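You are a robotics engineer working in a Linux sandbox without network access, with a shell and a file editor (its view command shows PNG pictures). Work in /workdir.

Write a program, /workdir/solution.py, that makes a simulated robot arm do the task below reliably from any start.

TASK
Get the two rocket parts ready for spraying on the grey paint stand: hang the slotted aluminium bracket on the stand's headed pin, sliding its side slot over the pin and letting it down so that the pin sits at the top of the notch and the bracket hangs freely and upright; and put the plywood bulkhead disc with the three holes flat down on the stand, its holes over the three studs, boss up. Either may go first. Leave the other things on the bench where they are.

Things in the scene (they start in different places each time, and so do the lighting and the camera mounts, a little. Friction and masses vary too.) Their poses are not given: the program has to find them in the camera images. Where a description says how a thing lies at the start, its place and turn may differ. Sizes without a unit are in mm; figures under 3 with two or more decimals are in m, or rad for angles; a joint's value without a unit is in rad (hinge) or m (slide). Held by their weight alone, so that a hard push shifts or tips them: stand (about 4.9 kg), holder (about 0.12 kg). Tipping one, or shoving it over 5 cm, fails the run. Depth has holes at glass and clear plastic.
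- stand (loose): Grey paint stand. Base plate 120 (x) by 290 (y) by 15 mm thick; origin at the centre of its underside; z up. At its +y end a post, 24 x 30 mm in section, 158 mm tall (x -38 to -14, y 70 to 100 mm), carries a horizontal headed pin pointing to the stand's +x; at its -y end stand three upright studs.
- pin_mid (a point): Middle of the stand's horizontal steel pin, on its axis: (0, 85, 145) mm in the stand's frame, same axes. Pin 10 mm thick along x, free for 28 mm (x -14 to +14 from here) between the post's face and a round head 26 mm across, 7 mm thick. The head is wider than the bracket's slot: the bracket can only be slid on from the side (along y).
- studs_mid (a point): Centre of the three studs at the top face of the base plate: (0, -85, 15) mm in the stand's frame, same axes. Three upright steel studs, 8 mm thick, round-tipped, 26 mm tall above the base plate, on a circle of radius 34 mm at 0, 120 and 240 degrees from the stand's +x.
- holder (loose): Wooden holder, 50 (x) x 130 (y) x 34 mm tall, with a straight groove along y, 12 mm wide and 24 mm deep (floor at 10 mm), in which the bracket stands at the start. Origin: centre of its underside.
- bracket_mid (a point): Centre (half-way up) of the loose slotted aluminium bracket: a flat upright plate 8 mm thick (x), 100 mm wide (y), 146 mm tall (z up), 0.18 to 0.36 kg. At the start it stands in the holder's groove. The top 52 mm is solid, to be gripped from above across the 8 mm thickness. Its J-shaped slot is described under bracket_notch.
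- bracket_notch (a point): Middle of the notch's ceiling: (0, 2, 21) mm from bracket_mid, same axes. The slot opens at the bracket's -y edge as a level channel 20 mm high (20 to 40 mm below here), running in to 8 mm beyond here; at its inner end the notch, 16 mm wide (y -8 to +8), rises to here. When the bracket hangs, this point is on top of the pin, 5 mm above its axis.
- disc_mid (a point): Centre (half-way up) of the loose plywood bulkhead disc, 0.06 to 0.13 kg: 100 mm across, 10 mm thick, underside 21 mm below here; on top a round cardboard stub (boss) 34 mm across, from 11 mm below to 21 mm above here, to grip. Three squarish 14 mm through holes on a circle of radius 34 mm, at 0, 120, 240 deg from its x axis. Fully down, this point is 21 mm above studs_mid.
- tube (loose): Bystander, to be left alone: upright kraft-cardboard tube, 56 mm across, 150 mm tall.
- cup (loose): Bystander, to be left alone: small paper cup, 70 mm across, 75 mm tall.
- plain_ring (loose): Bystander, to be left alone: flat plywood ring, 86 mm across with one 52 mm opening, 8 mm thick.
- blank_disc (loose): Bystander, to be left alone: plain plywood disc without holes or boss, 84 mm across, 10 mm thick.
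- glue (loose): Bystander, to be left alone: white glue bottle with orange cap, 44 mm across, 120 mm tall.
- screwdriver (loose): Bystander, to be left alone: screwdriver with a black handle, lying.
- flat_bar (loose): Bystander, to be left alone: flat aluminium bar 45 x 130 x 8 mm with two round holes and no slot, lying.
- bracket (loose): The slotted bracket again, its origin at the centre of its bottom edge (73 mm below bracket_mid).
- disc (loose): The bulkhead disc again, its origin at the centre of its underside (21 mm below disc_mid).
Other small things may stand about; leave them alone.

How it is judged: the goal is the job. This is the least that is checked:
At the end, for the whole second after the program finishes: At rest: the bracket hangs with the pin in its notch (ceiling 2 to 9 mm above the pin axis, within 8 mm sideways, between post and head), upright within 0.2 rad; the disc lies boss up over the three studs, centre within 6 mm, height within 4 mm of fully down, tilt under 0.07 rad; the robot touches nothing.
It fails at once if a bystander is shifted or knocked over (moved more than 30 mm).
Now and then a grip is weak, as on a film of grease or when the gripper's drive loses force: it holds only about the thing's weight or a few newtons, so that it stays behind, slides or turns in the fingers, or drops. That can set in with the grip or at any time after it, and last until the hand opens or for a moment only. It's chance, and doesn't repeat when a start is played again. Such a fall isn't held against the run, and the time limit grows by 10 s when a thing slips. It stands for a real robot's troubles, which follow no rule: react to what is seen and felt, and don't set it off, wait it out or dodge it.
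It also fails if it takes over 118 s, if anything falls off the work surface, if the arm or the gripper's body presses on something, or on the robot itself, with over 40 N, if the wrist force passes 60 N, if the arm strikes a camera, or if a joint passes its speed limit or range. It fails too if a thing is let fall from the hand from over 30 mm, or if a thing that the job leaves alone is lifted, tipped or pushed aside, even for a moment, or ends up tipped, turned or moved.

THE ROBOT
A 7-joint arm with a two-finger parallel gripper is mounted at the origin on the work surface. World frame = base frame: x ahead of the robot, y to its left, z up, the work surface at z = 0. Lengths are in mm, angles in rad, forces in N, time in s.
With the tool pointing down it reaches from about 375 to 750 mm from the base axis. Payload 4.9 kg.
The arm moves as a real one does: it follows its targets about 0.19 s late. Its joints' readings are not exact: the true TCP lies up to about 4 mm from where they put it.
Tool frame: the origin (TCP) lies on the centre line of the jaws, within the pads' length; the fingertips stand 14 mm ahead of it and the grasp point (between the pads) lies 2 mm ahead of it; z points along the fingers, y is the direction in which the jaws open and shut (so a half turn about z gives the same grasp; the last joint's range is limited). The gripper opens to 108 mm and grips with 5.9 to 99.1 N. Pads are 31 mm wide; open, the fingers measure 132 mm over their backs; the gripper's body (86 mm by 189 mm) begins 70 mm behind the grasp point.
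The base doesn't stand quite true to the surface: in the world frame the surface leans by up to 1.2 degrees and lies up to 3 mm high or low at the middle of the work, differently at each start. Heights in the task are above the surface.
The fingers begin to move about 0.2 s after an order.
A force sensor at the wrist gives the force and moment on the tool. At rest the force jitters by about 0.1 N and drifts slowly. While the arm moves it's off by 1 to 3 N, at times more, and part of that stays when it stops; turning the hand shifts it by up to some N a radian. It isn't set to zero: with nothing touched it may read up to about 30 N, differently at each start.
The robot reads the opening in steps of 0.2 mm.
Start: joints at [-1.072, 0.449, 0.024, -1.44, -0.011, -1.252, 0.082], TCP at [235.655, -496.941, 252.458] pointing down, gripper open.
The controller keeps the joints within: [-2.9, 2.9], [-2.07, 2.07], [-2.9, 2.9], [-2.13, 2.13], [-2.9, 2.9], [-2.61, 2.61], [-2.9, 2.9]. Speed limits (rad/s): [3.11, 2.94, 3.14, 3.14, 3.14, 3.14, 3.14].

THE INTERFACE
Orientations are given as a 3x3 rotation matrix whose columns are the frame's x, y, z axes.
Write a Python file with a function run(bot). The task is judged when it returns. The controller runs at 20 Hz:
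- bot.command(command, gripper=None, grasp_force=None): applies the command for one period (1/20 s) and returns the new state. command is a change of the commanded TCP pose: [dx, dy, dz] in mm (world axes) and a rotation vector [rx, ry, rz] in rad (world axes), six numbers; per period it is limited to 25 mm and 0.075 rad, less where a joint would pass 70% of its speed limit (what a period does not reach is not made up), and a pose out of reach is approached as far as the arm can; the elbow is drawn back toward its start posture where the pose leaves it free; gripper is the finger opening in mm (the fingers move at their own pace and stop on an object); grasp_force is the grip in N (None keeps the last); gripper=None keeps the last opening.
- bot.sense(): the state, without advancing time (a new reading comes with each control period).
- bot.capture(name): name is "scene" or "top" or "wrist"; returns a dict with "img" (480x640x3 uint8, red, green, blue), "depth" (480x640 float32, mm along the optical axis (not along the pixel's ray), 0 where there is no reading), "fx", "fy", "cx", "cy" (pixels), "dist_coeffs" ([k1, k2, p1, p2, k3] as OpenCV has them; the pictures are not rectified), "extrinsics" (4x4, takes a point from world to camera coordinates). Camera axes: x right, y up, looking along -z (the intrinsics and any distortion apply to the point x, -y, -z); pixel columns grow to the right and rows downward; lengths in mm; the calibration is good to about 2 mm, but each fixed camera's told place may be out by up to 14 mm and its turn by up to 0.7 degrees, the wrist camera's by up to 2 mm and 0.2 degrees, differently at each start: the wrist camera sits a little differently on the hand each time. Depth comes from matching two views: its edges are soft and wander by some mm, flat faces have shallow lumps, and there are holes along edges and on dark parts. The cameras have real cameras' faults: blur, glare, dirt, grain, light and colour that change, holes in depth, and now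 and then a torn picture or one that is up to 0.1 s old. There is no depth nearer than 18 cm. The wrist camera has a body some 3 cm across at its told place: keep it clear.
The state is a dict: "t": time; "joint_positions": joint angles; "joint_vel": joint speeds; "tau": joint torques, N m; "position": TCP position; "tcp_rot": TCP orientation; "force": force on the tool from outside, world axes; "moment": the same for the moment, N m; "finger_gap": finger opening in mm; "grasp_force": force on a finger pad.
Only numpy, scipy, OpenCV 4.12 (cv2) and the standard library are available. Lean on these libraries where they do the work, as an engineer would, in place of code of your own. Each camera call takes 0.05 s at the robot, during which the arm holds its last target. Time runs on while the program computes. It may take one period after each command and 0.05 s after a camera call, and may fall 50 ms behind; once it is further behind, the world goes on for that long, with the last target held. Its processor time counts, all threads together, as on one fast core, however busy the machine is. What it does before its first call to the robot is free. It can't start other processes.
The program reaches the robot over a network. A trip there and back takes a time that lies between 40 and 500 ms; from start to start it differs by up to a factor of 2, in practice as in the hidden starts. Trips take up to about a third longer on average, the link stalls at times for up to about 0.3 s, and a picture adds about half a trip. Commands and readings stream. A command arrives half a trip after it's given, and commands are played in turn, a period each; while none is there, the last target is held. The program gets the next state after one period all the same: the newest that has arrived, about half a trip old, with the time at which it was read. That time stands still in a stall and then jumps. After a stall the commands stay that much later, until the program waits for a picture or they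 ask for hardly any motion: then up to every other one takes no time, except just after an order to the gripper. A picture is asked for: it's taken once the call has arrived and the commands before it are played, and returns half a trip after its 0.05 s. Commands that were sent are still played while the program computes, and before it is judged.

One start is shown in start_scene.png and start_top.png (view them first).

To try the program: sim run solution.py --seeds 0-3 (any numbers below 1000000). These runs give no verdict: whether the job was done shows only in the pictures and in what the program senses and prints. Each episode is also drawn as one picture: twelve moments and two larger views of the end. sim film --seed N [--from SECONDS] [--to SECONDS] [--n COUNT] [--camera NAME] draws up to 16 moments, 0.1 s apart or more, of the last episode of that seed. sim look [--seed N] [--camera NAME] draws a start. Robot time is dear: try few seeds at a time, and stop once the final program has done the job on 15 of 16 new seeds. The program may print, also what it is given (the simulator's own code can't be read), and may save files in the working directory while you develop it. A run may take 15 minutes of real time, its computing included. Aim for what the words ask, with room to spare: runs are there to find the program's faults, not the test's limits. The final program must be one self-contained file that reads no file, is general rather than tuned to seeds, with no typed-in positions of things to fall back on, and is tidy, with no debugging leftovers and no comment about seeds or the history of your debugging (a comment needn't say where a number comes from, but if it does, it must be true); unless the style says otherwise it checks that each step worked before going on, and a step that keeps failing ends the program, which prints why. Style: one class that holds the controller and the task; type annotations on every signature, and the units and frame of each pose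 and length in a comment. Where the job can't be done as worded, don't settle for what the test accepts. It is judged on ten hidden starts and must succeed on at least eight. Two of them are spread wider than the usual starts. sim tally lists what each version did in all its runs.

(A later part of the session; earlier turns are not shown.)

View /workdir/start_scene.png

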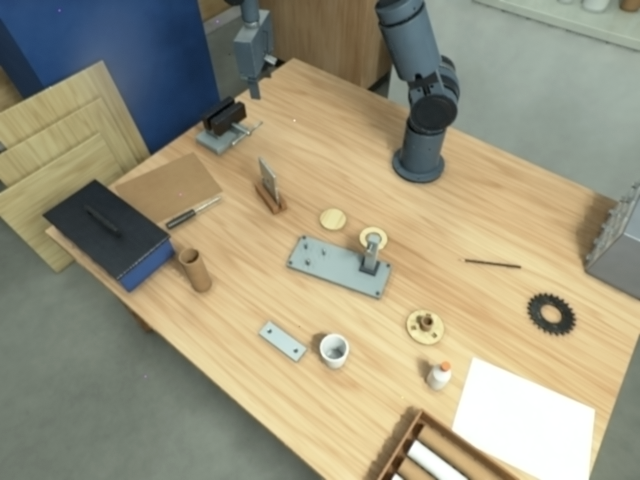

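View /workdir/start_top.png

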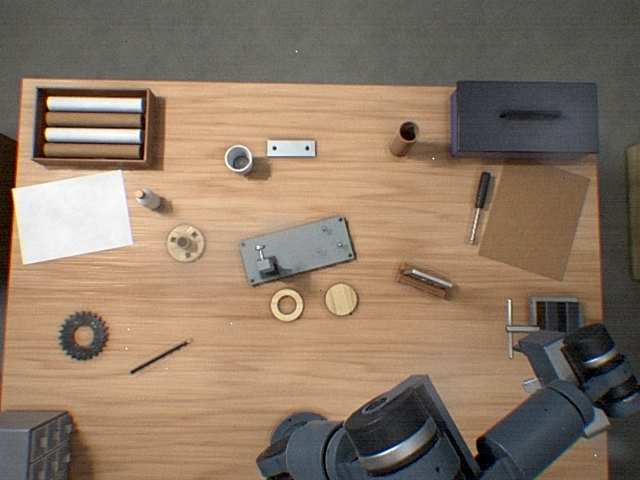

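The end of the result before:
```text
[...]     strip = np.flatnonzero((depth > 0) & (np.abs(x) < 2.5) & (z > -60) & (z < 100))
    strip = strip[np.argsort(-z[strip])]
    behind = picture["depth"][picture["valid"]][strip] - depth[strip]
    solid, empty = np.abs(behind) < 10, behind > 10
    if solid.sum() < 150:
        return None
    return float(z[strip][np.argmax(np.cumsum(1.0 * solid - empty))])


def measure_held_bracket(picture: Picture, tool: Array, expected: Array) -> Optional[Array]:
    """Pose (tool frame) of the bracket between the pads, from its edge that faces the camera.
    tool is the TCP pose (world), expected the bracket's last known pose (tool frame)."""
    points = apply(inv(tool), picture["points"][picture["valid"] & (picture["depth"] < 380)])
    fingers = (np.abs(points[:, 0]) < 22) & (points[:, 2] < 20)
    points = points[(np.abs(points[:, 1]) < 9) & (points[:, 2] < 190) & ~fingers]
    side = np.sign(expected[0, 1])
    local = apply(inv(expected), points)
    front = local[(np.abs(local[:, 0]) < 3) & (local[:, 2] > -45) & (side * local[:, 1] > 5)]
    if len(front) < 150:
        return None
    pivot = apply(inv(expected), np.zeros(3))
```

View /workdir/pics/film_54_116.png

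View /workdir/pics/film_54_114.png

```bash
cd /workdir && sed -n 420,800p solution.py
```

```bash
cd /workdir && sed -n 800,1300p solution.py
```

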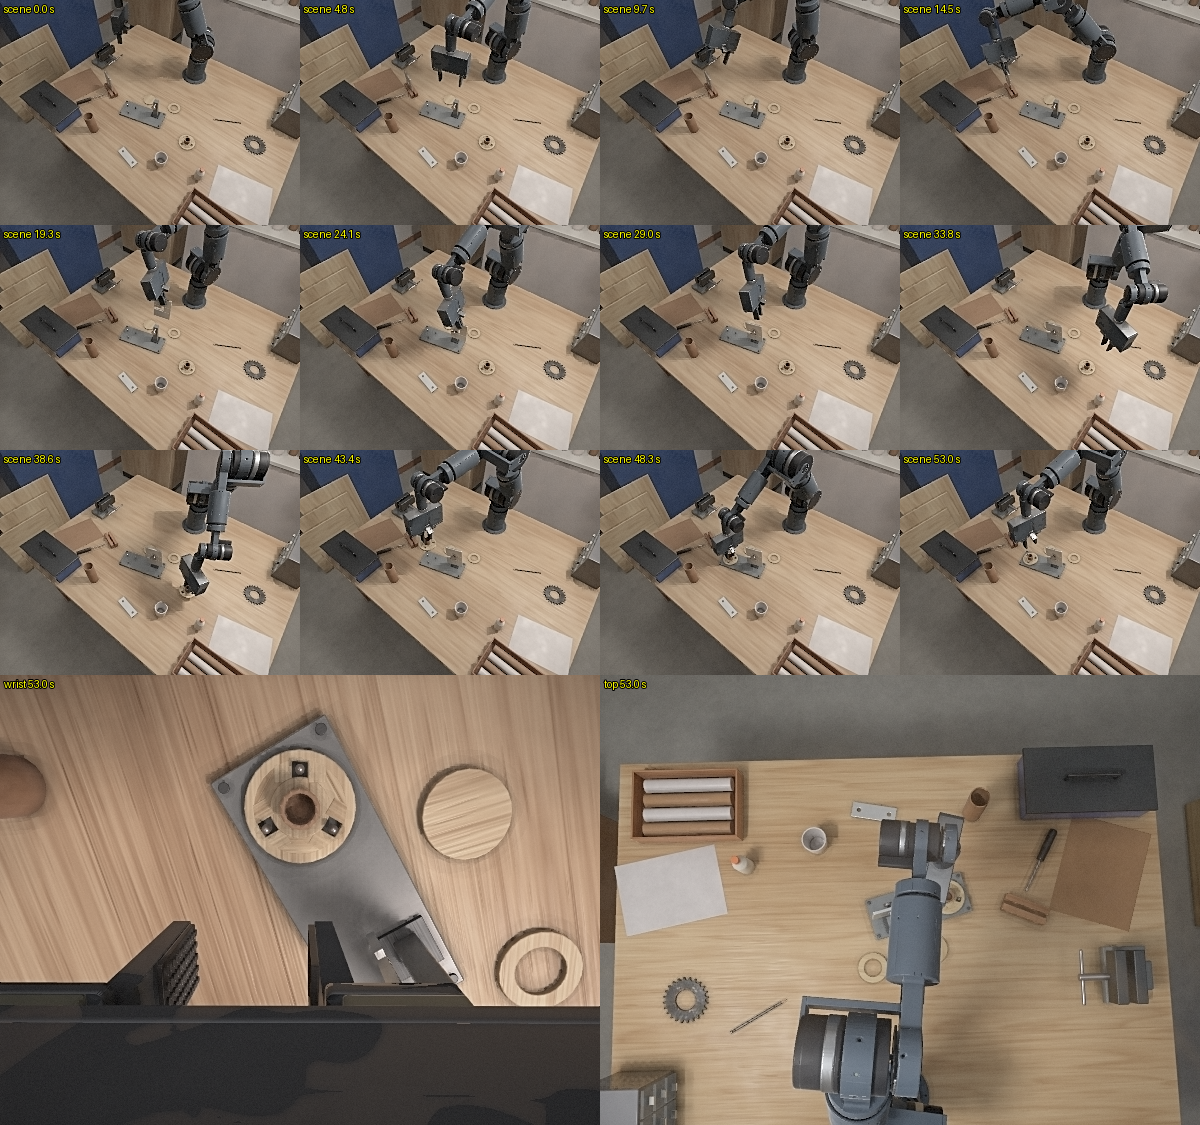

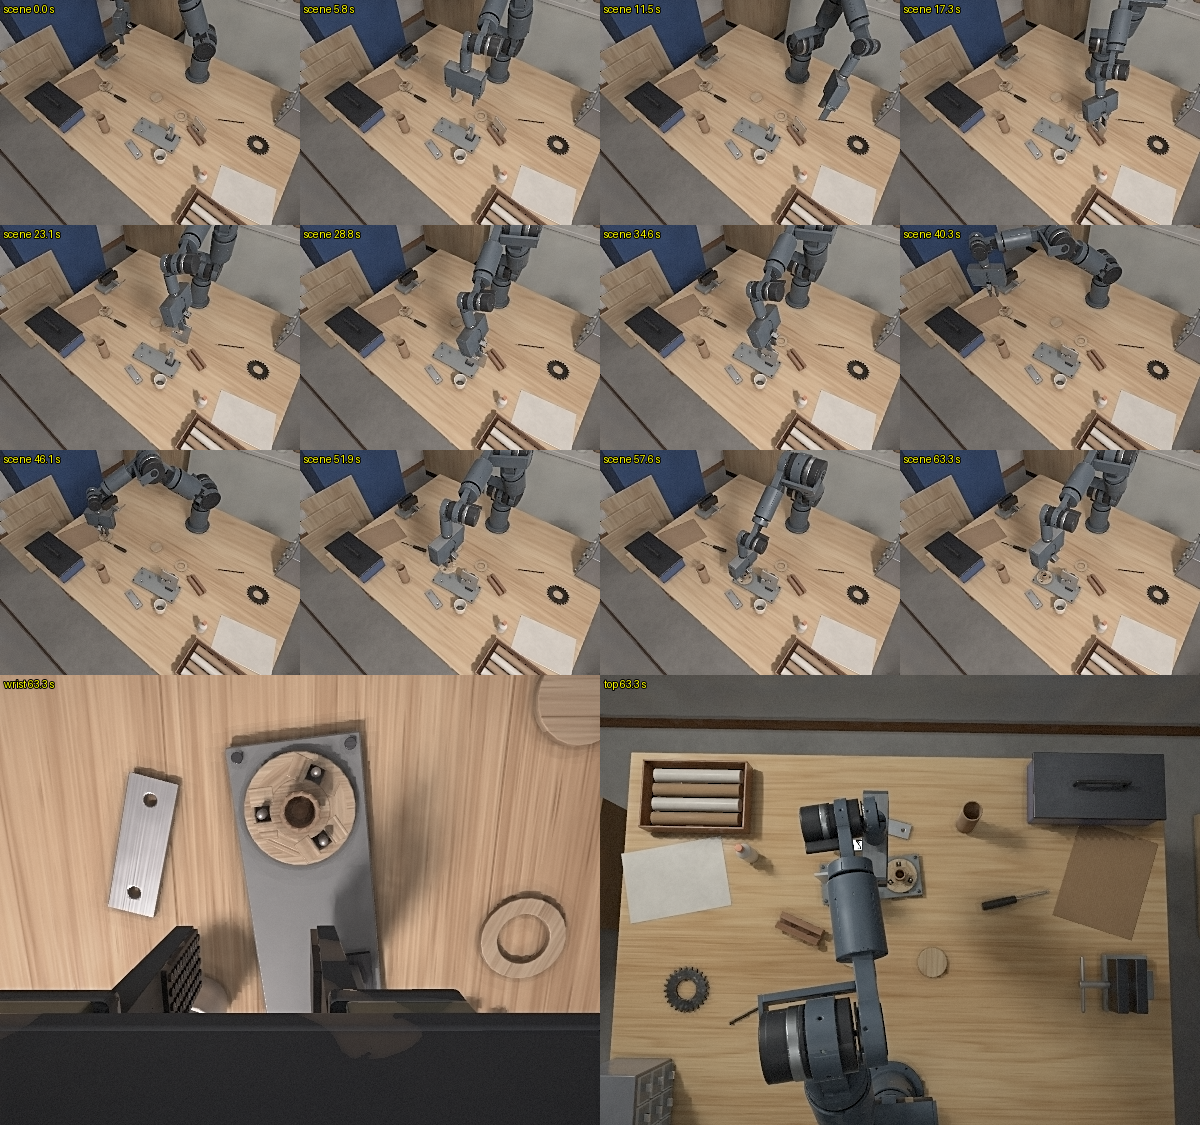

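```text
    pivot = apply(inv(expected), np.zeros(3))
    best = (0, expected)
    for turn in np.arange(-0.4, 0.401, 0.02):
        about_pads = pose(pivot) @ pose(roll=turn) @ pose(-pivot)
        outward = side * apply(inv(about_pads), front)[:, 1]
        counts = np.convolve(np.histogram(outward, np.arange(34.5, 66))[0], np.ones(3), "same")
        if counts.max() > best[0]:
            best = (counts.max(), expected @ about_pads @ pose((0, side * (counts.argmax() - 15), 0)))
    held = best[1]
    for _ in range(2):
        bottom = bracket_bottom(picture, tool @ held, side)
        if bottom is None:
            return None
        held = held @ pose((0, 0, bottom - 4))  # the depth's soft edge takes some mm off the corner
        local = apply(inv(held), points)
        near = (np.abs(local[:, 0]) < 3) & (np.abs(side * local[:, 1] - 50) < 2.5) & (local[:, 2] > 8)
        if near.sum() < 100:
            return None
        held = fit_bracket(points[near], held, np.array([1e-3, 3, 1e-3, 0.03, 1e-5, 1e-5]), (1.0,))
    x, y, z = apply(inv(held), points).T
    floor = z[(np.abs(x) < 3) & (np.abs(y + 46.5) < 2) & (np.abs(z - 54) < 9)]  # of the slot's channel
    if side < 0 and len(floor) > 25:
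        return held @ pose((0, 0, np.median(floor) - 54))
    slid = apply(inv(held), expected[:3, 3])[2]  # known only to some mm from the bottom corner
    return held @ pose((0, 0, slid)) if abs(slid) < 4.5 else held


# ---------------------------------------------------------------- searching height maps

def height_map(points: Array, origin: Array, cell: float, size: tuple[int, int]) -> Array:
    """Mean height (mm) of the points (mm) in each cell of a grid, small gaps filled."""
    cells = np.round((points[:, :2] - origin) / cell).astype(int)
    inside = np.all((cells >= 0) & (cells < size), axis=1)
    index = np.ravel_multi_index(cells[inside].T, size)
    total, count = (np.bincount(index, weights, size[0] * size[1]).reshape(size).astype(np.float32)
                    for weights in (points[inside, 2], None))
    total, count = (cv2.GaussianBlur(a, (0, 0), 0.6) + 0.05 * cv2.GaussianBlur(a, (0, 0), 2) for a in (total, count))
    return total / (count + 1e-3)


def bench_map(points: Array, cap: float) -> Array:
    """Height map of the bench from points (mm: world x, y, height), heights limited to cap (mm)."""
    return height_map(np.minimum(points, [np.inf, np.inf, cap]), MAP_ORIGIN, CELL, MAP_SIZE)


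def correlate(heights: Array, kernel: Array) -> Array:
    """The kernel's weighted sum around every cell of a map."""
    return cv2.filter2D(heights, -1, kernel.astype(np.float32), borderType=cv2.BORDER_CONSTANT)


def stand_relief(x: Array, y: Array) -> Array:
    """Height (mm) of the stand as the fixed cameras see it, NaN where it does not matter."""
    plate = plate_outline(x, y)
    return np.select([post_outline(x, y) < 2, plate < 0, plate < 14], [45, PLATE_TOP, 0], np.nan)


def holder_relief(x: Array, y: Array) -> Array:
    """As stand_relief(), for the holder with the bracket in it."""
    return np.select([box(x, y, 7, 50) < 0, box(x, y, 25, 65) < 0, box(x, y, 25, 65) < 14], [75, 32, 0], np.nan)


def disc_relief(x: Array, y: Array) -> Array:
    """As stand_relief(), for the disc."""
    radius = np.hypot(x, y)
    return np.select([radius < 17, radius < 50, radius < 62], [25, DISC_TOP, 0], np.nan)


def best_matches(heights: Array, relief: Shape, reach: float, yaws: Array, allowed: Array) -> list[Array]:
    """The three places (world x, y in mm, yaw) among the allowed cells of a bench map at which a
    relief, reach (mm) in radius, fits best."""
    half = int(reach / CELL)
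    x, y = np.mgrid[-half:half + 1, -half:half + 1] * CELL
    costs = []
    for yaw in yaws:
        template = relief(x * np.cos(yaw) + y * np.sin(yaw), y * np.cos(yaw) - x * np.sin(yaw))
        matters = np.isfinite(template)
        template = cv2.GaussianBlur(np.nan_to_num(template), (0, 0), 0.8) * matters
        costs.append((correlate(heights ** 2, matters) - 2 * correlate(heights, template)) / np.sum(template ** 2))
    cost, which = np.where(allowed, np.min(costs, axis=0), 1e6), np.argmin(costs, axis=0)
    places = []
    for _ in range(3):
        i, j = np.unravel_index(cost.argmin(), cost.shape)
        places.append(np.r_[MAP_ORIGIN + CELL * np.array([i, j]), yaws[which[i, j]]])
        cv2.circle(cost, (int(j), int(i)), 15, 1e6, -1)
    return places


def find_boss(picture: Picture) -> Optional[Array]:
    """Rough pose (world) of a disc in the picture, by its boss standing above a flat face."""
    bench = picture["bench"]
    points = apply(inv(bench), picture["points"][::2, ::2][~blind(picture)[::2, ::2]])
    points = points[(points[:, 2] > -10) & (points[:, 2] < 110)]
    if len(points) < 1000:
        return None
    cell, origin = 2.5, np.median(points[:, :2], axis=0) - 350
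    heights = height_map(points, origin, cell, (280, 280))
    radius = np.hypot(*np.mgrid[-20:21, -20:21]) * cell
    wall, face = (radius > 11) & (radius < 16), (radius > 24) & (radius < 46)
    wall_mean, face_mean = (correlate(heights, ring / ring.sum()) for ring in (wall, face))
    wall_square, face_square = (correlate(heights ** 2, ring / ring.sum()) for ring in (wall, face))
    cost = (wall_mean - face_mean - 26) ** 2 + wall_square - wall_mean ** 2 + face_square - face_mean ** 2
    cost[face_mean < DISC_TOP / 2] = np.inf
    index = np.unravel_index(cost.argmin(), cost.shape)
    if cost[index] > 190:
        return None
    return bench @ pose((*(origin + cell * np.array(index)), face_mean[index] - DISC_TOP))


def flat_patches(points: Array) -> list[Array]:
    """Poses, z up along the normal, of the largest flat patches among points (mm), in their frame."""
    tree, patches = cKDTree(points), []
    for sample in thin(points, 60):
        close = points[tree.query_ball_point(sample, 22)]
        if len(close) < 30:
            continue
        normal = np.linalg.svd(close - close.mean(axis=0), full_matrices=False)[2][2]
        normal = normal * np.sign(normal[2])
        if normal[2] > 0.12:
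            patch = pose(close.mean(axis=0), pitch=np.arctan2(normal[0], normal[2]), roll=-np.arcsin(normal[1]))
            around = points[tree.query_ball_point(sample, 90)]
            patch = fit_plane(around, patch, (3, 2, 2))
            patches.append((np.sum(np.abs(apply(inv(patch), around)[:, 2]) < 2), patch))
    distinct: list[Array] = []
    for _, patch in sorted(patches, key=lambda entry: -entry[0]):
        if all(np.linalg.norm(patch[:3, 3] - other[:3, 3]) > 70 for other in distinct):
            distinct.append(patch)
    return distinct[:4]


def measure_lying_bracket(picture: Picture, stand: Array) -> Optional[Array]:
    """Pose (world) of a bracket that lies or leans anywhere in the picture; stand is in world."""
    points = picture["points"][picture["valid"]]
    x, y, z = apply(inv(stand), points).T
    on_stand = ((plate_outline(x, y) < 3) & (z < PLATE_TOP + 3.5)) | (post_outline(x, y) < 2)
    points = points[(z > 4.5) & (z < 170) & ~on_stand]
    if len(points) < 2000:
        return None
    cell = 4.0
    u, v = np.mgrid[-24:25, -24:25] * cell
    templates = []
    for side in (1, -1):
        for yaw in np.arange(-np.pi, np.pi, 0.13):
            across = side * (u * np.cos(yaw) + v * np.sin(yaw))
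            along = v * np.cos(yaw) - u * np.sin(yaw) + BRACKET_TOP / 2
            outline = bracket_outline(across, along)
            solid, rim = outline < -2, (outline > 3) & (outline < 9)
            slot = (slot_outline(across, along) < -3) & (across > -50)
            templates.append((side, yaw, solid / solid.sum() - 0.5 * rim / rim.sum() - 0.3 * slot / slot.sum()))
    best: tuple[float, Array, int] = (0.0, stand, 1)
    for patch in flat_patches(thin(points, 12000)):
        local = apply(inv(patch), points)
        local = local[np.abs(local[:, 2]) < 2.5]
        counts = np.histogram2d(local[:, 0], local[:, 1], 72, [[-36.5 * cell, 35.5 * cell]] * 2)[0]
        covered = (counts > 0).astype(np.float32)
        for side, yaw, template in templates:
            _, score, _, (j, i) = cv2.minMaxLoc(correlate(covered, template))
            if score > best[0]:
                best = (score, patch @ pose(((i - 36) * cell, (j - 36) * cell, 0), yaw), side)
    score, face, side = best
    if score < 0.55:
        return None

    def outline_on_face(across: Array, along: Array) -> Array:
        return bracket_outline(side * across, along + BRACKET_TOP / 2)

    x, y, z = apply(inv(face).astype(np.float32), picture["points"]).transpose(2, 0, 1)
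    outline = outline_on_face(x, y)
    face = fit_plane(picture["points"][(outline < -8) & picture["valid"]], face, (3, 2, 1.5))
    usable = grown((outline < 9) & (np.abs(z) < 3), 4) & ~grown(z > 5, 3) & ~blind(picture)
    edges = edge_rays(picture, face, -4, 0, usable)
    if edges.shape[1] < 100:
        return None
    place = fit_outline(outline_on_face, edges, np.zeros(3))[0]
    axes = pose((0, -BRACKET_TOP / 2, -4))
    axes[:3, :3] = [[0, side, 0], [0, 0, 1], [side, 0, 0]]
    return face @ pose((*place[:2], 0), place[2]) @ axes


# ---------------------------------------------------------------- the job

class PaintStandJob:
    """The arm's controller and the two steps of the task."""

    PERIOD = 0.05
    EYE = np.array([74.0, 20.0, -176.0])  # wrist camera, for aiming it (mm, tool frame)
    SIGHT = np.array([-0.04, 0.0, 1.0])  # middle of its view past the fingers (tool frame)
    SHOULDER = np.array([0.0, 0.0, 293.0])  # mm, world
    WRIST = np.array([0.0, 0.0, -340.0])  # mm, tool frame
    UPPER_ARM, FOREARM = 460.0, 365.0  # mm
    WRIST_RANGE = (420.0, 805.0)  # from the shoulder, with the elbow within its limits (mm)
    MAX_TWIST = 2.5  # of the hand against the arm, within the last joint's range (rad)
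    MAX_BEND = 2.0  # of the hand against the forearm, short of touching it (rad)
    CLEAR_HEIGHT = 245.0  # TCP height at which the empty hand clears everything (mm, bench)
    DISC_HEIGHT = 275.0  # the same with the disc in hand (mm, bench)
    BRACKET_HEIGHT = 310.0  # the same with the bracket in hand (mm, bench)
    BESIDE_PIN = -78.0  # y of the pin (mm, bracket frame) with the bracket clear of the post
    SLIDE_LEVEL = CHANNEL_MID - 1  # z of the pin (mm, bracket frame) as the bracket slides on
    PASSABLE = PIN[2] - SLIDE_LEVEL - 5  # height that the bracket then clears (mm, stand frame)
    BRACKET_GRIP = 50.0
    EDGE_GRIP = 90.0  # across the width of a fallen bracket
    DISC_GRIP = 35.0
    SLIDING_GRIP = 25.0  # lets a bracket that meets the pin turn before the stand is pushed
    YIELDING_GRIP = 11.0  # lets a part that meets something slide before the wrist is overloaded
    CONTACT = 5.0  # change of wrist force that means a touch (N)
    ATTEMPTS = 7

    def __init__(self, bot: Any) -> None:
        self.bot = bot
        self.state = bot.sense()
        self.target = self.tool()  # commanded TCP pose (world)
        self.bench = np.eye(4)  # bench pose (world)
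        self.stand = np.eye(4)  # stand pose (world)
        self.approach_free = False  # nothing seen from close by is in the bracket's way to the pin
        self.sightings: dict[str, list[Array]] = {}  # likely places by name (world x, y in mm, yaw)
        self.obstacles = np.zeros((0, 3))  # points on and in what stands on the bench (mm, bench)
        self.picture: Picture = {}  # the latest from the wrist camera
        self.free_force = np.array(self.state["force"])  # wrist reading with nothing touched (N, world)
        self.forces = deque([self.free_force], maxlen=2)  # the latest wrist readings (N, world)
        self.grip_force = 0.0  # ordered
        self.grip_width = 0.0  # of the part being held (mm)

    # -------- controller

    def tool(self) -> Array:
        """Measured TCP pose (world)."""
        tool = pose(self.state["position"])
        tool[:3, :3] = self.state["tcp_rot"]
        return tool

    def log(self, text: str) -> None:
        print(f"{self.state['t']:6.1f} s  {text}")

    def step(self, target: Array, **gripper: float) -> None:
        """Command a TCP pose (world) for one period."""
        turn = Rotation.from_matrix(target[:3, :3] @ self.target[:3, :3].T).as_rotvec()
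        self.state = self.bot.command(np.r_[target[:3, 3] - self.target[:3, 3], turn], **gripper)
        self.target = target
        self.forces.append(np.array(self.state["force"]))

    def wait(self, done: Callable[[], bool], seconds: float) -> bool:
        """Hold still until done() or for so many seconds; whether it came true."""
        for _ in range(round(seconds / self.PERIOD)):
            if done():
                return True
            self.step(self.target)
        return done()

    def lag(self) -> float:
        """Distance (mm) of the measured TCP from the commanded one, a turn counting 50 mm a radian."""
        error = inv(self.target) @ self.tool()
        return max(float(np.linalg.norm(error[:3, 3])), 50 * Rotation.from_matrix(error[:3, :3]).magnitude())

    def settle(self, tolerance: float = 1.0) -> None:
        """Wait until the arm is within tolerance (mm) of its target, making up for any shortfall."""
        if not self.wait(lambda: self.lag() < tolerance, 2.0) and self.lag() > 2.5:
            goal, self.target = self.target, self.tool()
            if np.linalg.norm(self.state["force"] - self.free_force) > 3 * self.CONTACT:
                raise RuntimeError(f"something is in the arm's way at {goal[:3, 3].round()}")
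            self.glide(goal)
            if not self.wait(lambda: self.lag() < 2.5, 2.0):
                raise RuntimeError(f"the arm can't reach {goal[:3, 3].round()}")

    def glide(self, goal: Array, acceleration: float = 1300.0, stop: Callable[[], bool] = lambda: False) -> bool:
        """Move smoothly to a TCP pose (world), round the base rather than past it and without
        winding up the wrist. acceleration is in mm/s^2. False if stop() cut it short."""
        ends = (self.target, goal)
        polar = np.array([[np.hypot(*end[:2, 3]), azimuth(end), end[2, 3], azimuth(end) + self.twist(end)]
                          for end in ends])  # radius, bearing, height, yaw
        tilts = [Rotation.from_euler("z", -yaw) * Rotation.from_matrix(end[:3, :3])
                 for yaw, end in zip(polar[:, 3], ends)]
        change, lean = polar[1] - polar[0], (tilts[1] * tilts[0].inv()).as_rotvec()
        distance = np.linalg.norm(change[:3] * [1, polar[:, 0].max(), 1]) + np.linalg.norm(np.cross(lean, self.WRIST))
        angle = np.hypot(change[3], np.linalg.norm(lean))
        seconds = max(1.875 * distance / 450, np.sqrt(5.8 * distance / acceleration),
                      1.875 * angle / 1.35, np.sqrt(angle), 0.2)
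        count = int(np.ceil(seconds / self.PERIOD))
        for phase in np.arange(1, count + 1) / count:
            share = phase ** 3 * (10 - 15 * phase + 6 * phase ** 2)
            radius, bearing, height, yaw = polar[0] + share * change
            target = pose((radius * np.cos(bearing), radius * np.sin(bearing), height), yaw)
            target[:3, :3] = target[:3, :3] @ (Rotation.from_rotvec(share * lean) * tilts[0]).as_matrix()
            self.step(target)
            if stop():
                return False
        return True

    def feel(self, goal: Array, speed: float) -> Optional[Array]:
        """From rest, move straight to the position of a TCP pose (world) at speed (mm/s). Returns
        None on arriving untouched, or else the TCP pose (world) at which a touch was felt."""
        start, at_rest = self.target, np.array(self.state["force"])
        way = goal[:3, 3] - start[:3, 3]

        def touched() -> bool:
            return all(np.linalg.norm(force - at_rest) > self.CONTACT for force in self.forces)

        count = int(np.ceil(np.linalg.norm(way) / speed / self.PERIOD))
        for share in np.arange(1, count + 1) / count:
            self.step(shifted(start, share * way))
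            if touched():
                break
        self.wait(lambda: touched() or self.lag() < 1.0, 1.5)
        return self.tool() if touched() else None

    def height(self, tool: Array) -> float:
        """Height (mm) of a world pose above the bench."""
        return float(apply(inv(self.bench), tool[:3, 3])[2])

    def raised(self, tool: Array, height: float) -> Array:
        """The world pose, lifted as needed to be at least height (mm) above the bench."""
        return shifted(tool, (0, 0, max(0.0, height - self.height(tool))))

    def travel(self, goal: Array, height: float, carrying: bool = False) -> bool:
        """Go up to height (mm, bench), across, and down to a TCP pose (world). False, and stopping
        there, if what is being carried is lost."""
        ends = (self.target, goal)
        lifted = [self.within_reach(self.raised(end, height)) if self.height(end) < height - 1 else end for end in ends]
        for waypoint in (*lifted, goal):
            if np.abs(waypoint - self.target).max() > 1e-6:
                if not self.glide(waypoint, 900.0 if carrying else 1300.0, lambda: carrying and not self.holding()):
                    return False
        return True

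    @staticmethod
    def twist(tool: Array) -> float:
        """Turn (rad) of the hand against the arm at a TCP pose (world)."""
        return float(wrap(np.arctan2(tool[1, 0] + tool[0, 1], tool[0, 0] - tool[1, 1]) - azimuth(tool)))

    def reachable(self, tool: Array) -> bool:
        """Whether the arm can comfortably take a TCP pose (world), elbow up."""
        wrist = apply(tool, self.WRIST) - self.SHOULDER
        stretch, radius = np.linalg.norm(wrist), np.hypot(*wrist[:2])
        if not self.WRIST_RANGE[0] < stretch < self.WRIST_RANGE[1]:
            return False
        dip = np.arccos((self.FOREARM ** 2 + stretch ** 2 - self.UPPER_ARM ** 2) / (2 * self.FOREARM * stretch))
        slope = np.arctan2(wrist[2], radius) - dip
        bend = np.arccos(np.r_[np.cos(slope) * wrist[:2] / radius, np.sin(slope)] @ tool[:3, 2])
        return bool(bend < self.MAX_BEND and abs(self.twist(tool)) < self.MAX_TWIST)

    def clearance(self, tool: Array) -> float:
        """Least distance (mm) from the hand's body and camera, at a TCP pose (world), to an obstacle."""
        points = apply(inv(tool) @ self.bench, self.obstacles)
        points = points[np.abs(points).max(axis=1) < 400]
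        # Body, camera and wrist, each as centre and half size (mm, tool frame).
        blocks = (((0, 0, -134), (43, 95, 66)), (self.EYE, (22, 22, 22)), ((0, 0, -300), (70, 70, 100)))
        return min(np.linalg.norm(np.maximum(np.abs(points - centre) - half, 0), axis=1).min(initial=100.0)
                   for centre, half in blocks)

    def roomiest(self, tools: list[Array]) -> Array:
        """Of some TCP poses (world), the one with room around it that needs least turning."""
        def merit(tool: Array) -> float:
            turning = abs(self.twist(tool) - self.twist(self.target))
            return min(self.clearance(tool), 32.0) - 4 * turning - 100 * (not self.reachable(tool))

        return max(tools, key=merit)

    def open(self, opening: float) -> None:
        """Open the fingers to at least opening (mm) and wait for them."""
        self.step(self.target, gripper=opening)
        self.wait(lambda: self.state["finger_gap"] > opening - 3, 2.5)

    def squeeze(self, force: float) -> None:
        """Order the fingers shut with a force (N)."""
        self.grip_force = force
        self.step(self.target, gripper=0.0, grasp_force=force)

    def holding(self) -> bool:
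        """Whether the fingers are as far apart as the part is wide."""
        return bool(abs(self.state["finger_gap"] - self.grip_width) < 4)

    def firm(self) -> bool:
        """Whether they also press with the force ordered."""
        return self.holding() and self.state["grasp_force"] > 0.75 * self.grip_force

    def grip(self, width: float, force: float) -> bool:
        """Shut the fingers on a part width (mm) across; whether they hold it with the force ordered."""
        self.grip_width = width
        self.squeeze(force)
        self.wait(lambda: self.state["grasp_force"] > 1 if self.holding() else self.state["finger_gap"] < width, 2.5)
        return self.wait(self.firm, 0.4)

    def aim(self, spot: Array, turn: Array, distance: float) -> Array:
```

```text
    def aim(self, spot: Array, turn: Array, distance: float) -> Array:
        """TCP pose (world), turned as the world pose turn, at which the wrist camera sees a spot
        (mm, world) from a distance (mm)."""
        tool = turn.copy()
        tool[:3, 3] = spot - turn[:3, :3] @ (self.EYE + distance * self.SIGHT)
        return tool

    def within_reach(self, tool: Array, along: Optional[Array] = None) -> Array:
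        """The TCP pose (world), moved toward or away from the base as far as the arm needs: straight
        so, or along a given direction (world)."""
        wrist = apply(tool, self.WRIST) - self.SHOULDER
        radius = np.hypot(*wrist[:2])
        outward = np.r_[wrist[:2] / radius, 0]
        along = outward if along is None or abs(along @ outward) < 0.4 else along
        limits = np.sqrt(np.maximum((np.array(self.WRIST_RANGE) + [5, -5]) ** 2 - wrist[2] ** 2, 250.0 ** 2))
        return shifted(tool, along * (np.clip(radius, *limits) - radius) / (along @ outward))

    def view_from(self, tool: Array) -> Picture:
        """Take the empty hand to about a TCP pose (world), high enough and within reach, and look."""
        self.travel(self.within_reach(self.raised(tool, self.CLEAR_HEIGHT)), self.CLEAR_HEIGHT)
        return self.look()

    def look(self) -> Picture:
        """A wrist picture taken at rest, with the bench pose (world) that it shows as "bench"."""
        self.wait(lambda: False, 0.3)
        for _ in range(3):
            shot = self.bot.capture("wrist")
            self.state = self.bot.sense()
            if self.lag() < 2.5:
                break
            self.settle()
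        self.free_force = np.array(self.state["force"])
        self.picture = unproject(shot)
        self.picture["bench"] = self.bench = fit_bench(self.picture, self.bench)
        return self.picture

    # -------- finding things

    def survey(self) -> None:
        """Find the things roughly, and map the obstacles, with the two fixed cameras."""
        clouds = []
        for name in ("scene", "top"):
            picture = unproject(self.bot.capture(name))
            self.bench = fit_bench(picture, np.eye(4))
            points = picture["points"][picture["valid"]]
            points[:, 2] = apply(inv(self.bench), points)[:, 2]
            clouds.append(points[(points[:, 2] > -30) & (points[:, 2] < 230)])
        scene, top = (bench_map(cloud, 30)[30:140, 40:-40] for cloud in clouds)
        agreement = cv2.matchTemplate(top, scene[10:-10, 10:-10], cv2.TM_CCOEFF_NORMED)
        clouds[0][:, :2] += CELL * (np.array(np.unravel_index(agreement.argmax(), agreement.shape)) - 10)
        points = np.vstack(clouds)

        x, y = MAP_ORIGIN[:, None, None] + CELL * np.indices(MAP_SIZE)
        within_reach = (np.hypot(x, y) > 330) & (np.hypot(x, y) < 830)
        low, high = bench_map(points, 45), bench_map(points, 80)
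        tall = grown(bench_map(points[points[:, 2] > 90], 230) > 90, 2)
        stands = best_matches(low, stand_relief, 180, np.arange(-np.pi, np.pi, 0.15), within_reach)
        off_stand = outline_error(plate_outline, np.dstack([x, y])[None], stands[0]) > 10
        self.sightings = {
            "stand": stands,
            "bracket": best_matches(high, holder_relief, 92, np.arange(-np.pi / 2, np.pi / 2, 0.15),
                                    within_reach & tall & off_stand),
            "disc": best_matches(low, disc_relief, 64, np.zeros(1), within_reach)}

        columns, extent = [], np.c_[MAP_ORIGIN, MAP_ORIGIN + CELL * np.array(MAP_SIZE)] - CELL / 2
        for level in range(50, 211, 20):
            above = points[points[:, 2] > level, :2]
            counts = np.histogram2d(*above.T, MAP_SIZE, extent)[0]
            solid = (counts > 0) & (cv2.boxFilter(counts, -1, (3, 3), normalize=False) >= 8)
            columns.append(np.c_[x[solid], y[solid], np.full(solid.sum(), level + 15.0)])
        self.obstacles = np.vstack(columns)

    def on_bench(self, place: Array, height: float = 0.0) -> Array:
        """World pose of a place (x, y in mm, yaw), height (mm) above the bench."""
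        return self.bench @ pose((*place[:2], height), place[2])

    def correct_map(self, rough: Array, measured: Array) -> None:
        """Shift the obstacles and sightings by a thing's measured pose less its rough one (world)."""
        offset = np.r_[(measured - rough)[:2, 3], 0]
        self.obstacles = self.obstacles + offset
        self.sightings = {name: [place + offset for place in places] for name, places in self.sightings.items()}

    def find_stand(self) -> None:
        """Measure the stand, looking down on the whole of it."""
        for place in self.sightings["stand"]:
            guess = self.on_bench(place)
            turn = tool_down(yaw=azimuth(guess) + wrap(2 * (place[2] - azimuth(guess))) / 2)
            for distance in (470, 520):
                picture = self.view_from(self.aim(guess[:3, 3], turn, distance))
                stand = measure_stand(picture, guess)
                for option in [] if stand is None else [stand, stand @ pose(yaw=np.pi)]:
                    if measure_pin(picture, option) is not None:
                        self.stand = option
                        self.correct_map(guess, option)
                        x, y, z = apply(inv(option), picture["points"][picture["valid"]]).T
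                        self.approach_free = np.sum((approach_outline(x, y) < 0) & (z > self.PASSABLE)) < 10
                        return
        raise RuntimeError("the stand is not to be found")

    def search(self, spot: Array, finder: Callable[[Picture], Optional[Array]]) -> Optional[Array]:
        """Look from high up for a part that fell near a spot (mm, world), until the finder gives its
        pose (world)."""
        self.travel(self.raised(self.target, self.CLEAR_HEIGHT), 0.0)
        self.step(self.target, gripper=108.0)
        bearing, radius = np.arctan2(spot[1], spot[0]), np.hypot(*spot[:2])
        side = 1.0 if self.twist(self.target) > 0 else -1.0
        for aside in (0, 200, -200):
            direction = bearing + aside / radius
            middle = self.on_bench(np.array([radius * np.cos(direction), radius * np.sin(direction), 0]))[:3, 3]
            found = finder(self.view_from(self.aim(middle, tool_down(yaw=direction + side * np.pi / 2), 600)))
            if found is not None:
                return found
        return None

    # -------- the bracket

    def bracket_grasp(self, bracket: Array) -> Array:
        """TCP pose (world) for gripping an upright bracket (world pose) over its centre of mass.
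        The hand leans so that the camera sees one edge: the slotted one if the wrist turns that far."""
        grasps = [bracket @ tool_down((0, NOTCH_Y, BRACKET_TOP - 18), way * np.pi / 2, pitch=0.35) for way in (-1, 1)]
        return next((grasp for grasp in grasps if abs(self.twist(grasp)) < self.MAX_TWIST), grasps[1])

    def inspect_bracket(self, guess: Array) -> Optional[Array]:
        """Look at the face of an upright bracket near a guess (world); its pose (world) if it's there."""
        yaw = azimuth(guess) + np.clip(self.twist(self.bracket_grasp(guess)), -1.8, 1.8)
        hinge = guess[:3, 1] * np.sign(np.cos(heading(guess) - azimuth(guess)))  # world
        views, height, middle = [], self.height(guess), apply(guess, np.array([0, 0, 90.0]))
        for lean in (0.5, 0.4, -0.4, 0.3):  # positive: looking away from the base
            turn = tool_down((0, 0, 0), yaw, 0.15)
            turn[:3, :3] = Rotation.from_rotvec(-lean * hinge).as_matrix() @ turn[:3, :3]
            views.append(self.raised(self.aim(middle, turn, 350), self.CLEAR_HEIGHT + 15))
        for _ in range(2):
            picture = self.view_from(next((view for view in views if self.reachable(view)), views[-1]))
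            base = self.bench @ pose((*guess[:2, 3], height), heading(guess))
            bracket = measure_upright_bracket(picture, base)
            if bracket is not None:
                return max((bracket, bracket @ pose(yaw=np.pi)), key=lambda option: slot_evidence(picture, option))
        return None

    def find_bracket(self) -> Array:
        """Pose (world) of the bracket in its holder."""
        for place in self.sightings["bracket"]:
            guess = self.on_bench(place, GROOVE_FLOOR)
            bracket = self.inspect_bracket(guess)
            if bracket is not None:
                local = apply(inv(bracket) @ self.bench, self.obstacles)
                self.obstacles = self.obstacles[box(local[:, 0], local[:, 1], 20, 62) > 0]
                return bracket
        raise RuntimeError("the bracket is not to be found")

    def grip_bracket(self, bracket: Array) -> Optional[Array]:
        """Grip an upright bracket (world pose). Returns its pose in the tool frame."""
        grasp = self.bracket_grasp(bracket)
        self.step(self.target, gripper=36.0)
        self.travel(shifted(grasp, bracket[:3, 2] * 45), self.CLEAR_HEIGHT - 30)
        self.glide(grasp, 500.0)
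        self.settle(1.5)
        for _ in range(3):
            if self.grip(8.0, self.BRACKET_GRIP):
                return inv(grasp) @ bracket
            self.log("no firm grip on the bracket")
            self.open(30.0)
        self.glide(shifted(self.target, bracket[:3, 2] * 55))
        return None

    def lift_bracket(self, bracket: Array) -> Optional[Array]:
        """Take the bracket from where it stands (world pose). Returns its pose in the tool frame,
        or None if it stayed behind or had to be put back."""
        expected = self.grip_bracket(bracket)
        if expected is None:
            return None
        grasp = self.target
        self.glide(shifted(grasp, bracket[:3, 2] * 55), 500.0)
        picture = self.look()
        if not self.holding():
            self.log("the bracket stayed behind")
            return None
        held = measure_held_bracket(picture, self.tool(), expected)
        held = expected if held is None else held
        slid = float(-apply(inv(expected), held[:3, 3])[2])
        if self.firm() and slid < 5:
            return held
        self.log(f"the grip on the bracket is weak, it slid {slid:.0f} mm: putting it back")
        self.squeeze(self.YIELDING_GRIP)
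        self.feel(shifted(grasp, bracket[:3, 2] * max(slid + 1, 1)), 40.0)
        self.open(36.0)
        self.glide(shifted(grasp, bracket[:3, 2] * 55))
        return None

    def hanger(self, turn: float, y: float, z: float) -> Array:
        """Pose (world) of the bracket, turned against the stand by turn (rad), with the pin's axis
        at y, z (mm, bracket frame)."""
        return self.stand @ pose(PIN, turn) @ pose((0, -y, -z))

    def hanging_turn(self, held: Array) -> float:
        """Which way round (rad) to hang the bracket (held: its pose in the tool frame). It comes from
        beyond the stand's end if there is room and reach for that, or else from over the plate."""
        local = apply(inv(self.stand) @ self.bench, self.obstacles)
        room = self.approach_free and not np.any((approach_outline(*local.T[:2]) < 0) & (local[:, 2] > 100))
        reach = [all(self.reachable(self.hanger(turn, y, CHANNEL_MID) @ inv(held)) for y in (self.BESIDE_PIN, 0.0))
                 for turn in (0.0, np.pi)]
        return 0.0 if room and (reach[0] or not reach[1]) else np.pi

    def hang_bracket(self, held: Array, turn: float) -> None:
        """Carry the bracket (held: its pose in the tool frame) to the pin, slide it on, turned by
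        turn (rad) against the stand, and let it down. Ends early if it is lost on the way."""
        for attempt in range(4):
            view = self.aim(apply(self.stand, PIN - [110, 0, 0]), self.hanger(turn, 0, 0) @ inv(held), 320)
            view = self.within_reach(self.raised(view, self.BRACKET_HEIGHT))
            if not self.travel(view, self.BRACKET_HEIGHT, carrying=True):
                return
            picture = self.look()
            if not self.holding():
                return
            moved = measure_stand(picture, self.stand) if attempt else None  # a miss may have pushed it
            stand = measure_pin(picture, self.stand if moved is None else moved)
            measured = measure_held_bracket(picture, self.tool(), held)
            if stand is None or (measured is None and attempt == 0):
                self.log("the pin or the bracket in the hand can't be made out")
                continue
            self.stand, held = stand, held if measured is None else measured
            beside, entered, inside = (self.hanger(turn, y, self.SLIDE_LEVEL) @ inv(held)
                                       for y in (self.BESIDE_PIN, -47.0, NOTCH_Y))
            above = self.within_reach(self.raised(beside, self.BRACKET_HEIGHT), stand[:3, 0])
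            if not (self.travel(above, 0.0, carrying=True) and self.travel(beside, 0.0, carrying=True)):
                return
            self.squeeze(self.SLIDING_GRIP)
            self.settle()
            slid_on = self.holding() and self.feel(entered, 35.0) is None and self.feel(inside, 45.0) is None
            if not self.holding() or (slid_on and self.let_down(held, turn)):
                return
            self.log("the bracket met the pin too soon: backing out")
            self.glide(shifted(self.target, stand[:3, 2] * (self.height(inside) - self.height(self.target))))
            self.glide(beside, 300.0)
            self.squeeze(self.BRACKET_GRIP)
            self.glide(above, 900.0)
        raise RuntimeError("the bracket does not go onto the pin")

    def let_down(self, held: Array, turn: float) -> bool:
        """Lower the notch over the pin and let go; held and turn are as in hang_bracket(). False,
        still holding on, if the bracket catches before the pin is in the notch."""
        seated = self.hanger(turn, NOTCH_Y, NOTCH_CEILING - 5) @ inv(held)
        self.squeeze(self.YIELDING_GRIP)
        touch = self.feel(seated, 20.0)
        if touch is not None and self.height(touch) - self.height(seated) > 10:
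            return False
        self.open(30.0)
        self.glide(shifted(self.target, self.stand[:3, 2] * 60))
        return True

    def hangs_well(self, bracket: Array) -> bool:
        """Whether a bracket (world pose) hangs free and upright with the pin at the top of its notch."""
        notch = apply(inv(self.stand) @ bracket, np.array([0, NOTCH_Y, NOTCH_CEILING])) - PIN
        tilt = tilt_between(bracket, self.stand)
        self.log(f"the notch's ceiling is at {notch.round(1)} mm from the pin, the bracket's tilt {tilt:.2f} rad")
        return bool(abs(notch[0]) < 9 and abs(notch[1]) < 6 and 1 < notch[2] < 9 and tilt < 0.14)

    def reseat_bracket(self, bracket: Array, turn: float) -> None:
        """Lift a bracket that hangs badly (world pose), square it up and let it down again."""
        held = self.grip_bracket(bracket)
        if held is not None:
            # Its centre of mass hangs under the pin, which places it better than the picture does.
            aside = apply(inv(self.stand) @ bracket, BRACKET_MASS_CENTRE)[1] - PIN[1]
            held = inv(self.target) @ shifted(bracket, -np.clip(aside, -5, 5) * self.stand[:3, 1])
            self.squeeze(self.YIELDING_GRIP)
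            self.glide(self.hanger(turn, NOTCH_Y, CHANNEL_MID + 2) @ inv(held), 100.0)
            self.settle(2.0)
            if not self.let_down(held, turn):
                raise RuntimeError("the bracket's notch does not go over the pin")

    def edge_grasp(self, bracket: Array) -> Array:
        """TCP pose (world) across the width of a lying bracket (world pose), leaning toward its top
        edge, with room for the fingers in the latest picture."""
        up = np.sign(bracket[2, 0])
        face = bracket.copy()  # x across the bracket, y toward its top edge, z up
        face[:3, :3] = bracket[:3, [1, 2, 0]] * [up, 1, up]
        points = self.picture["points"][::2, ::2][self.picture["valid"][::2, ::2]]
        slope = float(np.arcsin(face[2, 1]))
        # Each try is a lean from the face's normal (rad) and a height on the bracket (mm).
        tries = [(0.35, 95.0), (0.35, 120.0), (0.15, 95.0), (0.15, 120.0)]
        if slope > 0.4:
            tries = [(slope + extra, along) for along in (120.0, 132.0) for extra in (0.0, -0.25, 0.25)] + tries
        for lean, along in tries:
            # On the bench, the fingertips' lowest corner just clears the plane of the underside.
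            height = 0.0 if slope > 0.4 else 14 * np.cos(lean) + 15.5 * np.sin(lean) - 2.3
            for way in (-1, 1):
                grasp = face @ tool_down((0, along, height), way * np.pi / 2, way * lean)
                x, y, z = apply(inv(grasp), points).T
                in_the_way = (np.abs(x) < 17) & (np.abs(y) > 55) & (np.abs(y) < 70) & (z < 13) & (z > -100)
                if in_the_way.sum() < 10 and self.reachable(grasp) and self.clearance(grasp) > 8:
                    return grasp
        raise RuntimeError("the fallen bracket lies where the fingers can't get at it")

    def standing_place(self, bracket: Array, held: Array) -> Array:
        """TCP pose (world) at which a bracket, held by its edges (held: its pose in the tool frame),
        stands on free bench near where it now lies (world pose)."""
        points = self.picture["points"][::3, ::3][self.picture["valid"][::3, ::3]]
        points = apply(inv(self.bench), points[bracket_distance(apply(inv(bracket), points)) > 6])
        taken = cKDTree(np.vstack([points[(points[:, 2] > 4) & (points[:, 2] < 170)], self.obstacles])[:, :2])
        middle = apply(inv(self.bench) @ bracket, np.array([0, 0, BRACKET_TOP / 2]))[:2]
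        spots = middle + np.mgrid[-120:121, -120:121][:, ::20, ::20].reshape(2, -1).T
        spots = spots[taken.query(spots, k=3)[0][:, 2] > 58]
        for spot in spots[np.argsort(np.linalg.norm(spots - middle, axis=1))]:
            tools = [self.on_bench(np.r_[spot, np.arctan2(spot[1], spot[0]) + turn]) @ inv(held)
                     for turn in (-2.0, -1.6, -1.2, 1.2, 1.6, 2.0)]
            tool = self.roomiest(tools)
            if self.reachable(tool) and self.clearance(tool) > 20:
                return tool
        raise RuntimeError("there is no room to stand the fallen bracket up")

    def stand_bracket_up(self, spot: Array) -> Optional[Array]:
        """Find the bracket that fell near a spot (mm, world), take it by its edges and stand it on the
        bench. Returns its pose (world) there, or None if it has fallen again."""
        bracket = self.search(spot, lambda picture: measure_lying_bracket(picture, self.stand))
        if bracket is not None:
            turn = tool_down(yaw=azimuth(bracket) + self.twist(self.edge_grasp(bracket)))
            normal = bracket[:3, 0] * np.sign(bracket[2, 0])
            turn[:3, :3] = Rotation.from_rotvec(0.25 * np.cross([0, 0, 1], normal)).as_matrix() @ turn[:3, :3]
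            middle = apply(bracket, np.array([0, 0, BRACKET_TOP / 2]))
            bracket = measure_lying_bracket(self.view_from(self.aim(middle, turn, 420)), self.stand)
        if bracket is None:
            raise RuntimeError("the fallen bracket is not to be found lying")
        grasp = self.edge_grasp(bracket)
        held = inv(grasp) @ bracket
        standing = self.standing_place(bracket, held)
        back = -grasp[:3, 2]
        self.travel(shifted(grasp, 55 * back), self.CLEAR_HEIGHT)
        self.glide(shifted(grasp, (12 if self.height(grasp) < 45 else 45) * back), 500.0)
        self.settle()
        if self.feel(shifted(grasp, 4 * back), 20.0) is None:
            self.feel(grasp, 15.0)
            hovering = shifted(standing, (0, 0, 8))
            if self.grip(98.5, self.EDGE_GRIP) and self.travel(hovering, self.BRACKET_HEIGHT - 30, carrying=True):
                self.squeeze(self.YIELDING_GRIP)
                self.settle()
                self.feel(shifted(standing, (0, 0, -2)), 10.0)
                self.open(108.0)
                self.glide(self.target @ pose((0, 0, -55)), 400.0)
                return self.inspect_bracket(standing @ held)
        self.step(self.target, gripper=108.0)
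        return None

    def do_bracket(self) -> None:
        """Hang the bracket, picking it up anew wherever a weak grip leaves it."""
        bracket: Optional[Array] = self.find_bracket()
        turn, spot = 0.0, bracket[:3, 3]  # spot: where it was last known to be (mm, world)
        for _ in range(self.ATTEMPTS):
            if bracket is None:
                self.log("the bracket has fallen")
                bracket = self.stand_bracket_up(spot)
                spot = self.tool()[:3, 3] if bracket is None else bracket[:3, 3]
                continue
            if self.height(bracket) > 45:  # only on the pin is it that high
                self.reseat_bracket(bracket, turn)
            else:
                held = self.lift_bracket(bracket)
                if held is None:
                    bracket = self.inspect_bracket(bracket)
                    continue
                turn = self.hanging_turn(held)
                self.hang_bracket(held, turn)
            spot, bracket = self.tool()[:3, 3], None
            if np.linalg.norm((spot - apply(self.stand, PIN))[:2]) < 60:
                bracket = self.inspect_bracket(self.hanger(turn, NOTCH_Y, NOTCH_CEILING - 5))
            if bracket is not None and self.hangs_well(bracket):
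                outline = np.array([(0, y, z) for y in range(-50, 51, 10) for z in range(6, 147, 20)], float)
                self.obstacles = np.vstack([self.obstacles, apply(inv(self.bench) @ bracket, outline)])
                return
        raise RuntimeError("the bracket can't be hung")

    # -------- the disc

    def disc_grasp(self, disc: Array) -> Array:
        """TCP pose (world) on the boss of a disc (world pose), turned to keep the hand clear and one
        hole in the camera's view. The fingertips stay higher than the studs will stand out of it."""
        yaws = [third * THIRD + aside for third in range(3) for aside in (-0.4, -0.2, 0.0, 0.2, 0.4)]
        return self.roomiest([disc @ tool_down((0, 0, STUD_HEIGHT + 17), yaw) for yaw in yaws])

    def inspect_disc(self, guess: Optional[Array]) -> Optional[Array]:
        """Look for the disc around a guess (world), if there is one; its pose (world) if it's there."""
        for _ in range(2):
            if guess is None:
                break
            picture = self.view_from(self.aim(guess[:3, 3], tool_down(yaw=heading(self.disc_grasp(guess))), 410))
            guess = find_boss(picture)
            disc = None if guess is None else measure_disc(picture, guess)
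            if disc is not None:
                return disc
        return None

    def find_disc(self) -> Array:
        """Pose (world) of the disc, from the survey's sightings."""
        for place in self.sightings["disc"]:
            disc = self.inspect_disc(self.on_bench(place))
            if disc is not None:
                return disc
        raise RuntimeError("the disc is not to be found boss up")

    def lift_disc(self, disc: Array) -> Optional[Array]:
        """Pick up the disc (world pose). Returns its pose in the tool frame, or None if it stayed."""
        grasp = self.disc_grasp(disc)
        self.step(self.target, gripper=62.0)
        self.travel(shifted(grasp, disc[:3, 2] * 45), self.height(self.target))
        self.glide(grasp, 500.0)
        self.settle(1.5)
        for _ in range(3):
            if self.grip(34.0, self.DISC_GRIP):
                self.glide(shifted(grasp, disc[:3, 2] * (STUD_HEIGHT + 2)), 500.0)
                self.settle(3.0)
                if self.firm():
                    return inv(grasp) @ disc
                if not self.holding():
                    self.log("the disc stayed behind")
                    break
                self.squeeze(self.YIELDING_GRIP)
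                self.feel(shifted(grasp, disc[:3, 2] * 2), 40.0)
            self.log("no firm grip on the disc")
            self.open(62.0)
        self.open(62.0)
        return None

    def seats(self, held: Array) -> list[Array]:
        """The three TCP poses (world) that put the disc (held: its pose in the tool frame) in its seat."""
        return [self.stand @ pose(STUDS, third * THIRD) @ inv(held) for third in range(3)]

    def studs_view(self, seat: Array) -> Array:
        """TCP pose (world), turned as seat (world), from which the studs' end of the plate shows past
        the rim of the disc in the hand."""
        spot = apply(self.stand, STUDS - [0, 35, 0]) - 30 * seat[:3, 0]
        return self.raised(self.aim(spot, seat, 430), self.DISC_HEIGHT)

    def place_disc(self, held: Array) -> bool:
        """Carry the disc (held: its pose in the tool frame) to the studs, thread it on and let go.
        False if it is lost on the way."""
        for attempt in range(4):
            seats = self.seats(held)
            seat = self.roomiest([seat for seat in seats if self.reachable(self.studs_view(seat))] or seats)
            if not self.travel(self.within_reach(self.studs_view(seat)), self.DISC_HEIGHT, carrying=True):
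                return False
            picture = self.look()
            if not self.holding():
                return False
            stand, disc = measure_stand(picture, self.stand), measure_disc(picture, self.tool() @ held)
            if stand is None or disc is None:
                self.log(f"the {'stand' if stand is None else 'disc in the hand'} can't be made out")
                if attempt == 0:
                    continue
            # What still can't be made out is taken to be as last measured: the way down is felt.
            self.stand = stand = self.stand if stand is None else stand
            held = held if disc is None else inv(self.tool()) @ disc
            seat = max(self.seats(held), key=lambda option: option[:3, 0] @ self.target[:3, 0])
            above, entered, down = (shifted(seat, stand[:3, 2] * height)
                                    for height in (STUD_HEIGHT + 5, STUD_HEIGHT - 7, 1))
            self.squeeze(self.YIELDING_GRIP)
            if not self.travel(above, self.height(self.target), carrying=True):
                return False
            self.settle()
            if self.feel(entered, 15.0) is None:
                self.feel(down, 25.0)
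                self.open(50.0)
                self.glide(shifted(seat, stand[:3, 2] * 60))
                return True
            self.log("the disc met the studs' tips: trying again")
            self.glide(shifted(above, stand[:3, 2] * 10))
            self.squeeze(self.DISC_GRIP)
        raise RuntimeError("the disc does not go over the studs")

    def do_disc(self) -> None:
        """Seat the disc, picking it up anew wherever a weak grip leaves it."""
        disc: Optional[Array] = self.find_disc()
        for _ in range(self.ATTEMPTS):
            held = self.lift_disc(disc)
            placed = held is not None and self.place_disc(held)
            spot = self.tool()[:3, 3]
            disc = self.inspect_disc(disc if held is None else self.stand @ pose(STUDS) if placed else None)
            if disc is None:
                self.log("the disc has fallen")
                disc = self.search(spot, lambda picture: self.inspect_disc(find_boss(picture)))
            if disc is None:
                raise RuntimeError("the fallen disc is not to be found boss up")
            stand = measure_stand(self.picture, self.stand)
            self.stand = self.stand if stand is None else stand
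            offset = apply(inv(self.stand), disc[:3, 3]) - STUDS
            if np.hypot(*offset[:2]) < 6 and abs(offset[2]) < 3 and tilt_between(disc, self.stand) < 0.06:
                self.log(f"the disc is seated, {offset.round(1)} from the middle of the studs")
                return
        raise RuntimeError("the disc can't be seated")

    def run(self) -> None:
        """The bracket goes first, so that it has come to rest by the end."""
        try:
            self.survey()
            self.find_stand()
            self.do_bracket()
            self.do_disc()
        except RuntimeError as reason:
            self.log(f"giving up: {reason}")


def run(bot: Any) -> None:
    cv2.setNumThreads(1)
```

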